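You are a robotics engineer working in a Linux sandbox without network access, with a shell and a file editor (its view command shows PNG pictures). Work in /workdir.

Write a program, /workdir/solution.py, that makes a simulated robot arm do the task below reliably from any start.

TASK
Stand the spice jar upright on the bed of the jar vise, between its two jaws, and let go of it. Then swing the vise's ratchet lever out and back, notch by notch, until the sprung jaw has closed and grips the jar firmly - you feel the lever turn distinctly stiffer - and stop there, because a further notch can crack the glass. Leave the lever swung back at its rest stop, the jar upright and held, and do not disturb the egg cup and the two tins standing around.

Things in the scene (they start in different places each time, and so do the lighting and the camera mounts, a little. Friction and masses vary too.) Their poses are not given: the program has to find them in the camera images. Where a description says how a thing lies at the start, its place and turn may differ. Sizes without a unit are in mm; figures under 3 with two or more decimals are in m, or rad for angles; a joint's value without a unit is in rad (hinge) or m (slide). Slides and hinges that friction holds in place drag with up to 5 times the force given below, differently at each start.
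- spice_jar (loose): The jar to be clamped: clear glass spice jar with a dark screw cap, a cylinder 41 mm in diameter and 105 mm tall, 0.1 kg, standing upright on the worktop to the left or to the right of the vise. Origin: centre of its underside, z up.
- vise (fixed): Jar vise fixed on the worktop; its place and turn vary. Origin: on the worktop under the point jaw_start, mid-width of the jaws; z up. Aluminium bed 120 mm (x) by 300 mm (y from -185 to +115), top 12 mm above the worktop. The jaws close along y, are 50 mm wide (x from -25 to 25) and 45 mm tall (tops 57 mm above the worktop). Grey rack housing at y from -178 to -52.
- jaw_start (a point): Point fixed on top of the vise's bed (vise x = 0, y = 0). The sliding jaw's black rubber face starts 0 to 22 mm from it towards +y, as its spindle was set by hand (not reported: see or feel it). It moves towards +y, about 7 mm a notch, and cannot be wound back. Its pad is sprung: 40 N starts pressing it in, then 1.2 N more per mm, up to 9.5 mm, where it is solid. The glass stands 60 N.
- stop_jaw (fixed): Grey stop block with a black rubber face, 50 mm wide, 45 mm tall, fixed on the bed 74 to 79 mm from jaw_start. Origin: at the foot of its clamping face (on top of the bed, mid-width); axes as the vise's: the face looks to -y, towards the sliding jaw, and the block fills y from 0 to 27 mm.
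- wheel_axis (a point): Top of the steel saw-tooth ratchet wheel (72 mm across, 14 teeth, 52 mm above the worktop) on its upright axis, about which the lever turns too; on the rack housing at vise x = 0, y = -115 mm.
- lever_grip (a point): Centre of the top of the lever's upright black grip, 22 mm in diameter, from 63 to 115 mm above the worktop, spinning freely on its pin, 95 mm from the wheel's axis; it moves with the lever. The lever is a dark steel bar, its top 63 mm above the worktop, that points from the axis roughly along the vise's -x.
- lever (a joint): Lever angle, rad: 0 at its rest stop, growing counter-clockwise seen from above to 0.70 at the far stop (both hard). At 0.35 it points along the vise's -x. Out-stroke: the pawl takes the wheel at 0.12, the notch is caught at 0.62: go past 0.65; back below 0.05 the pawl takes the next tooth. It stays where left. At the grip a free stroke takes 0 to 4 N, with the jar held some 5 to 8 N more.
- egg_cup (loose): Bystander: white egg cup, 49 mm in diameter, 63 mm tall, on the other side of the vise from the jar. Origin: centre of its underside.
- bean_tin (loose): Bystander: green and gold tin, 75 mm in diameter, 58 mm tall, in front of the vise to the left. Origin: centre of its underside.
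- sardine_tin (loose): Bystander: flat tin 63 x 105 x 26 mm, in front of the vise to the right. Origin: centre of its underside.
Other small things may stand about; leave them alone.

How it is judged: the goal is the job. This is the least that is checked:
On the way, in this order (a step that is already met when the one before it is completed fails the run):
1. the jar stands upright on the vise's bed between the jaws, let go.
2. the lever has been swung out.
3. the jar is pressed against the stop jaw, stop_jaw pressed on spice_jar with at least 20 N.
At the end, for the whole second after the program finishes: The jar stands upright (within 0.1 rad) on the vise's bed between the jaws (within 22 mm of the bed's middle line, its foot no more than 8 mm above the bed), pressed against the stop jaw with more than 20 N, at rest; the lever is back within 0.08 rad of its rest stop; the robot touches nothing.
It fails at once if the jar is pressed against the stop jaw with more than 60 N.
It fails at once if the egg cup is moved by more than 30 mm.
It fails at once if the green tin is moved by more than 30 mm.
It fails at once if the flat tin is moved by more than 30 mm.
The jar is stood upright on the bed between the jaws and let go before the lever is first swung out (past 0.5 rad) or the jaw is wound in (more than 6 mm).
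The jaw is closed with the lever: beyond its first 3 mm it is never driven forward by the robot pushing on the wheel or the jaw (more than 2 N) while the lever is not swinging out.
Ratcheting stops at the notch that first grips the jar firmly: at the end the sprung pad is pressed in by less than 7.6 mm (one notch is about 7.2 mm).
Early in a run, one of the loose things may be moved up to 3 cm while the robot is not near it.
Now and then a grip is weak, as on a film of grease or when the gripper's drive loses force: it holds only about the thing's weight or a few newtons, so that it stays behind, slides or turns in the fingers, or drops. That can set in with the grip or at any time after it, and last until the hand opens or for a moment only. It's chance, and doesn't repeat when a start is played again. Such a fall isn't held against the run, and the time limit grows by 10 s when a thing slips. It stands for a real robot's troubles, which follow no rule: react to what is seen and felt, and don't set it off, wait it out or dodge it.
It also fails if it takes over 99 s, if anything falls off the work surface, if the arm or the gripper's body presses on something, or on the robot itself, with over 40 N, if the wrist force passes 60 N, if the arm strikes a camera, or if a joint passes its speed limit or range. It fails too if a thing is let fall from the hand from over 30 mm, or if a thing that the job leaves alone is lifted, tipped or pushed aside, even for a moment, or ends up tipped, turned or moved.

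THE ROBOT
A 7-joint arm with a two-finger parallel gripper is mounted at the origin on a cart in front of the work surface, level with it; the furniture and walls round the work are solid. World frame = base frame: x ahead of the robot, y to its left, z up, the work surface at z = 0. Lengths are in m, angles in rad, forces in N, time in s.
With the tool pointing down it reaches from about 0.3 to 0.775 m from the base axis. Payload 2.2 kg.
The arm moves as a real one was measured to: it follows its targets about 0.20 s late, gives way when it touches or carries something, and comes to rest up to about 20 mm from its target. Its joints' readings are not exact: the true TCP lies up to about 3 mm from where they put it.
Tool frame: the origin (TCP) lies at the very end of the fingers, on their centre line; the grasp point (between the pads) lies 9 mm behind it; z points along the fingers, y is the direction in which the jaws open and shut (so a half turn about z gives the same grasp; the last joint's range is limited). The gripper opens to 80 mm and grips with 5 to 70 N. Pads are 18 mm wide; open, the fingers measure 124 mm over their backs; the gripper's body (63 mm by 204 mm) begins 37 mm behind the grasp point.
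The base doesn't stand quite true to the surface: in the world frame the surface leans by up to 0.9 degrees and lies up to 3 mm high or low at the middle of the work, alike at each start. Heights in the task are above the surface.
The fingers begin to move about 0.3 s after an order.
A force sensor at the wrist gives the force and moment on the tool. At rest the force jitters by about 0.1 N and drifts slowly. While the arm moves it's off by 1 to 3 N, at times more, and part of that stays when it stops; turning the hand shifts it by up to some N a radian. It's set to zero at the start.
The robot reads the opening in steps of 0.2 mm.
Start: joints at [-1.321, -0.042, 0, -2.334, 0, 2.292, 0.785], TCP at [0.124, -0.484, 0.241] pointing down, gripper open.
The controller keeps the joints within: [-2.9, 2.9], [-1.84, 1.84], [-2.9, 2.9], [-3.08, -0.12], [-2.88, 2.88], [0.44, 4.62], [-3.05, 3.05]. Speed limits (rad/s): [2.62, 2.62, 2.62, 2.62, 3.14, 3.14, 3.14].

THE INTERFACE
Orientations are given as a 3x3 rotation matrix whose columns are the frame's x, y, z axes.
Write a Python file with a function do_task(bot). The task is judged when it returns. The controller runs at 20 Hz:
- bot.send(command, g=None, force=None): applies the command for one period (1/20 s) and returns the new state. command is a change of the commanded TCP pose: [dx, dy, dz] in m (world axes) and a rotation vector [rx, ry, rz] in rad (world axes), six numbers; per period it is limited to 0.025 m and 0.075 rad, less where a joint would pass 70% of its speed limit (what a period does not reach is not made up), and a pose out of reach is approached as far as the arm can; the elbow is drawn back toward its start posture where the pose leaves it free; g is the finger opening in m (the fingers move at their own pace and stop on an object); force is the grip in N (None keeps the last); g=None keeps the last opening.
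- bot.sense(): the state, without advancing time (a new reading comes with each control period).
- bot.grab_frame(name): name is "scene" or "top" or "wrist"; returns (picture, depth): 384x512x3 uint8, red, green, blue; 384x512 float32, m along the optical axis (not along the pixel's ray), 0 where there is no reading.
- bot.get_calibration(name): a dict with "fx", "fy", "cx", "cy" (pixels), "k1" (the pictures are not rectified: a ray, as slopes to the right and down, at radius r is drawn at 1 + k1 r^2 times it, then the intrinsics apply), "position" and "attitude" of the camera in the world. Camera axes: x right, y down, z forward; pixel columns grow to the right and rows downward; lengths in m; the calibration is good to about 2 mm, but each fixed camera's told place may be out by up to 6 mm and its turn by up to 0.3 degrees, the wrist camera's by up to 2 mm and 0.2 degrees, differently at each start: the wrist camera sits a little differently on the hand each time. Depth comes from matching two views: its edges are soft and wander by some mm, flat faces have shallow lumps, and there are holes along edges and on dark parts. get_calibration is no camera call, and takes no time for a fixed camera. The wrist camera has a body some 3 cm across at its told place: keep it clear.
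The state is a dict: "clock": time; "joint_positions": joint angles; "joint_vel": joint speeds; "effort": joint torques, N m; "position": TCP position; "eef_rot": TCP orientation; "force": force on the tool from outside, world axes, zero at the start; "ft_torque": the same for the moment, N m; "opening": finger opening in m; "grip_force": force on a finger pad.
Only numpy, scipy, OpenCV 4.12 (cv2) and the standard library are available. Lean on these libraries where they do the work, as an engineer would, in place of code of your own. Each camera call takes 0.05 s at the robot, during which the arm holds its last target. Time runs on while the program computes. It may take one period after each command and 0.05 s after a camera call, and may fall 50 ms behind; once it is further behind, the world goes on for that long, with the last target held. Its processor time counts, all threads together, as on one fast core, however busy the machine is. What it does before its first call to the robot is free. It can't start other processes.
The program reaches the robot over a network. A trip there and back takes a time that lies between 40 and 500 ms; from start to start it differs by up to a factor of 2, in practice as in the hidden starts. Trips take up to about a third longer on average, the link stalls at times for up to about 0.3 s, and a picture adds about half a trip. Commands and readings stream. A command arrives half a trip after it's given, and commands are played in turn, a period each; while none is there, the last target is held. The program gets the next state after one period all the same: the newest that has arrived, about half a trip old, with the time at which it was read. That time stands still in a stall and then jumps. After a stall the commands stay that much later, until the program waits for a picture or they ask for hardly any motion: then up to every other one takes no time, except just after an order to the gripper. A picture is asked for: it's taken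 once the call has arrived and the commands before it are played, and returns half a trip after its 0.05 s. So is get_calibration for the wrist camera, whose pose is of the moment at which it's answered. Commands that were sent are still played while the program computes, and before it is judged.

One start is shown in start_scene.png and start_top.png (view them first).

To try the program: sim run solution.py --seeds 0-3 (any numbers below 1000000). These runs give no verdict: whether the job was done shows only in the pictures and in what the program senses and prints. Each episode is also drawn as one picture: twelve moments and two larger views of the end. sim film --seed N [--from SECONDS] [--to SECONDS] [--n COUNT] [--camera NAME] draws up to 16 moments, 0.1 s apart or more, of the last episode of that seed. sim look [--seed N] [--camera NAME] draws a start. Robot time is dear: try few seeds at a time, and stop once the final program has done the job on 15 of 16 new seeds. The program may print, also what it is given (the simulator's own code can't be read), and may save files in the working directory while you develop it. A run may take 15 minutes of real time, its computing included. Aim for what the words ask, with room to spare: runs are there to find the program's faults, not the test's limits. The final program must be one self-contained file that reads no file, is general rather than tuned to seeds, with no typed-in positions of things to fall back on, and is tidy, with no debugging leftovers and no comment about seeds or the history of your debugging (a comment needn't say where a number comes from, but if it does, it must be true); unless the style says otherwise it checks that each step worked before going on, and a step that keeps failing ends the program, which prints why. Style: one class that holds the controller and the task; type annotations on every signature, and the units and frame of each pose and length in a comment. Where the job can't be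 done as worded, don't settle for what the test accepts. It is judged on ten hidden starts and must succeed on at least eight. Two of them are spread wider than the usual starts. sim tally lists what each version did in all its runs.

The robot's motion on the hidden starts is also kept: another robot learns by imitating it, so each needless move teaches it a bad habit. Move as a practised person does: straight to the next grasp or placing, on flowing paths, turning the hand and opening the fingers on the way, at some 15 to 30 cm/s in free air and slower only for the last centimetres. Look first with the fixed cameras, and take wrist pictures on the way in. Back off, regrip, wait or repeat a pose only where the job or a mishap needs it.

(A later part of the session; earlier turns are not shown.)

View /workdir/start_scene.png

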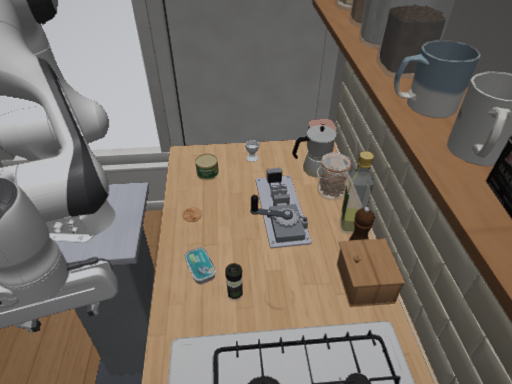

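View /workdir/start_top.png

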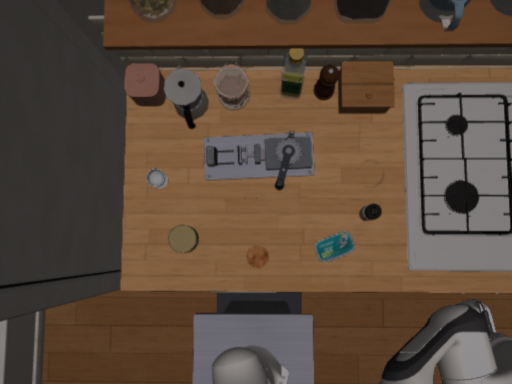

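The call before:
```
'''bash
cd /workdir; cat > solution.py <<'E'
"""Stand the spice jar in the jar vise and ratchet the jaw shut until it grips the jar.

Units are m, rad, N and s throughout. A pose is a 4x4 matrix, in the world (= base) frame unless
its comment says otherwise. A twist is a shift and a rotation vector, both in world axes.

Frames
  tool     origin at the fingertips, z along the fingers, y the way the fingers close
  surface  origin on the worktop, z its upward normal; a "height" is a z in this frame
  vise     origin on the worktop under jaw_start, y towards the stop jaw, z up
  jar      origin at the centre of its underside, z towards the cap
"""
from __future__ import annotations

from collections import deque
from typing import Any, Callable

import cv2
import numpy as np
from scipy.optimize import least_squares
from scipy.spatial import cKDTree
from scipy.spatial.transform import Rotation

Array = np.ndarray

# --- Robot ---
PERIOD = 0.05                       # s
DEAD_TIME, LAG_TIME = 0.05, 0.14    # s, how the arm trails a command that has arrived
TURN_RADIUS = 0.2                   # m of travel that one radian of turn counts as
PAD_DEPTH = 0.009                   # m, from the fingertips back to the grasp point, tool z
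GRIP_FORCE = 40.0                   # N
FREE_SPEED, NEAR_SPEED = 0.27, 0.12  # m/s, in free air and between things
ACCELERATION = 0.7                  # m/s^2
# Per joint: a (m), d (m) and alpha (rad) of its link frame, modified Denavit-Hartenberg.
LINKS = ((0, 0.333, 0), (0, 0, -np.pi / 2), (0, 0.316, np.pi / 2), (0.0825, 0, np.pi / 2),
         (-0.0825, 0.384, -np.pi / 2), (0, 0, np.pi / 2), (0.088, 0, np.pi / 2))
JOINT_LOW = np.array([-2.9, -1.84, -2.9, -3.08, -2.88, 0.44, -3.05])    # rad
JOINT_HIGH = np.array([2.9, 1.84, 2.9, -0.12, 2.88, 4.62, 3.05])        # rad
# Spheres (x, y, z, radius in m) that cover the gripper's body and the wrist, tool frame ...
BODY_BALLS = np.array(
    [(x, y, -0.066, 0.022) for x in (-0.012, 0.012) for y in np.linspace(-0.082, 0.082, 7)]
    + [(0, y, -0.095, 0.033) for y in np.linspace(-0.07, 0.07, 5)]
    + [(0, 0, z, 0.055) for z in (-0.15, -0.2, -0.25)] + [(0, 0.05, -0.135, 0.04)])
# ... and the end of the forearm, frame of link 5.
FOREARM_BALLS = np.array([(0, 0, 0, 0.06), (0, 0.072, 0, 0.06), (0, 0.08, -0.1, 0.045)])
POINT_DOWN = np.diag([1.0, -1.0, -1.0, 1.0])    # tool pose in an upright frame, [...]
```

```text
   [survey 364 ms]   [choose_grasp 19 ms]
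 [524.663 -55.804   2.907  -0.198   0.014   0.001] 0.07809227636770955 [ 639.41  -237.445    1.2     -0.198    0.014    0.001] 
 [ 640.471 -237.71    78.192   -0.459    0.014    3.139] (array([[-0.3949,  0.723 ,  0.0459, -1.6449, -0.0451,  2.3528,  0.9165]]), array([ True])) [0.0349]
   [survey 411 ms]   [choose_grasp 280 ms]
 [592.511  16.664  -3.902   0.026   0.011  -0.003] 0.0742018869215318 [407.141 313.052  -1.81    0.026   0.011  -0.003] 
 [407.876 319.426  77.582  -1.556   0.747   3.126] (array([[ 0.4858,  0.3519,  0.0661, -2.3641,  1.5592,  2.5273,  1.4563]]), array([ True])) [0.0291]
   [survey 392 ms]   [choose_grasp 22 ms]
 [547.093  24.235   3.801  -0.182   0.012   0.002] 0.07485518661550707 [ 604.879 -261.069    1.703   -0.182    0.012    0.002] 
 [ 605.752 -261.406   78.697   -0.182    0.012   -3.139] (array([[-0.4491,  0.6591,  0.0458, -1.7605, -0.0426,  2.4064,  0.5865]]), array([ True])) [0.045]
   [survey 351 ms]   [choose_grasp 306 ms]
 [557.644  52.356   1.082   0.191   0.013   0.007] 0.07479741113648665 [450.868 318.577   3.759   0.191   0.013   0.007] 
 [452.394 324.335  83.187  -1.655   0.753   3.122] (array([[ 0.4591,  0.4031,  0.0703, -2.2641,  1.5575,  2.5566,  1.5385]]), array([ True])) [0.0301]
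[526.673 -53.505   3.286  -0.202   0.014   0.   ] [ 639.975 -236.35     1.243   -0.202    0.014    0.   ] 0.04 [[ 0.7071  0.7071 -0.     -0.    ]
 [-0.7071  0.7071 -0.     -0.    ]
 [-0.      0.      1.      0.2192]
 [ 0.      0.      0.      1.    ]]
   [shot 7 ms]   [spot_jar 13 ms]2 [ 636.017 -236.295    2.404   -0.202    0.014    0.   ]
   [shot 8 ms]   [spot_jar 12 ms]3 [ 639.32  -252.821    2.254   -0.202    0.014    0.   ]
   [shot 8 ms]   [spot_jar 11 ms]4 [ 638.716 -251.711    2.282   -0.202    0.014    0.   ]
   [fit_vise 22 ms]6 True [524.696 -56.152   3.081  -0.171   0.014   0.001] 0.08097142101577073 0.021316952975170993
   [measure_held_jar 13 ms]True [-1.88   2.133 78.053  0.    -0.003  3.129]
   [fit_vise 26 ms]7 True [523.624 -55.308   2.899  -0.18    0.014   0.001] 0.07627743437663244 0.021791718414204853
   [measure_held_jar 12 ms]True [-1.933  1.363 78.018  0.    -0.004  3.138]
   [fit_vise 28 ms]8 True [524.409 -55.891   2.95   -0.171   0.014   0.001] 0.07630122464845188 0.02119486662268263
   [sees_jar_in_vise 9 ms]   [spot_knob 4 ms]True None
   [fit_vise 35 ms]9 True [522.332 -50.787   2.383  -0.186   0.014   0.001] 0.0765 0.016244231292591168
   [sees_jar_in_vise 7 ms]   [spot_knob 8 ms]True [-0.0922 -0.0864  0.0632]
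   [fit_vise 35 ms]10 True [522.776 -49.918   2.5    -0.2     0.014   0.   ] 0.0765 0.014717569041261484
   [sees_jar_in_vise 2 ms]   [spot_knob 9 ms]False [-0.0913 -0.0878  0.0629]
```

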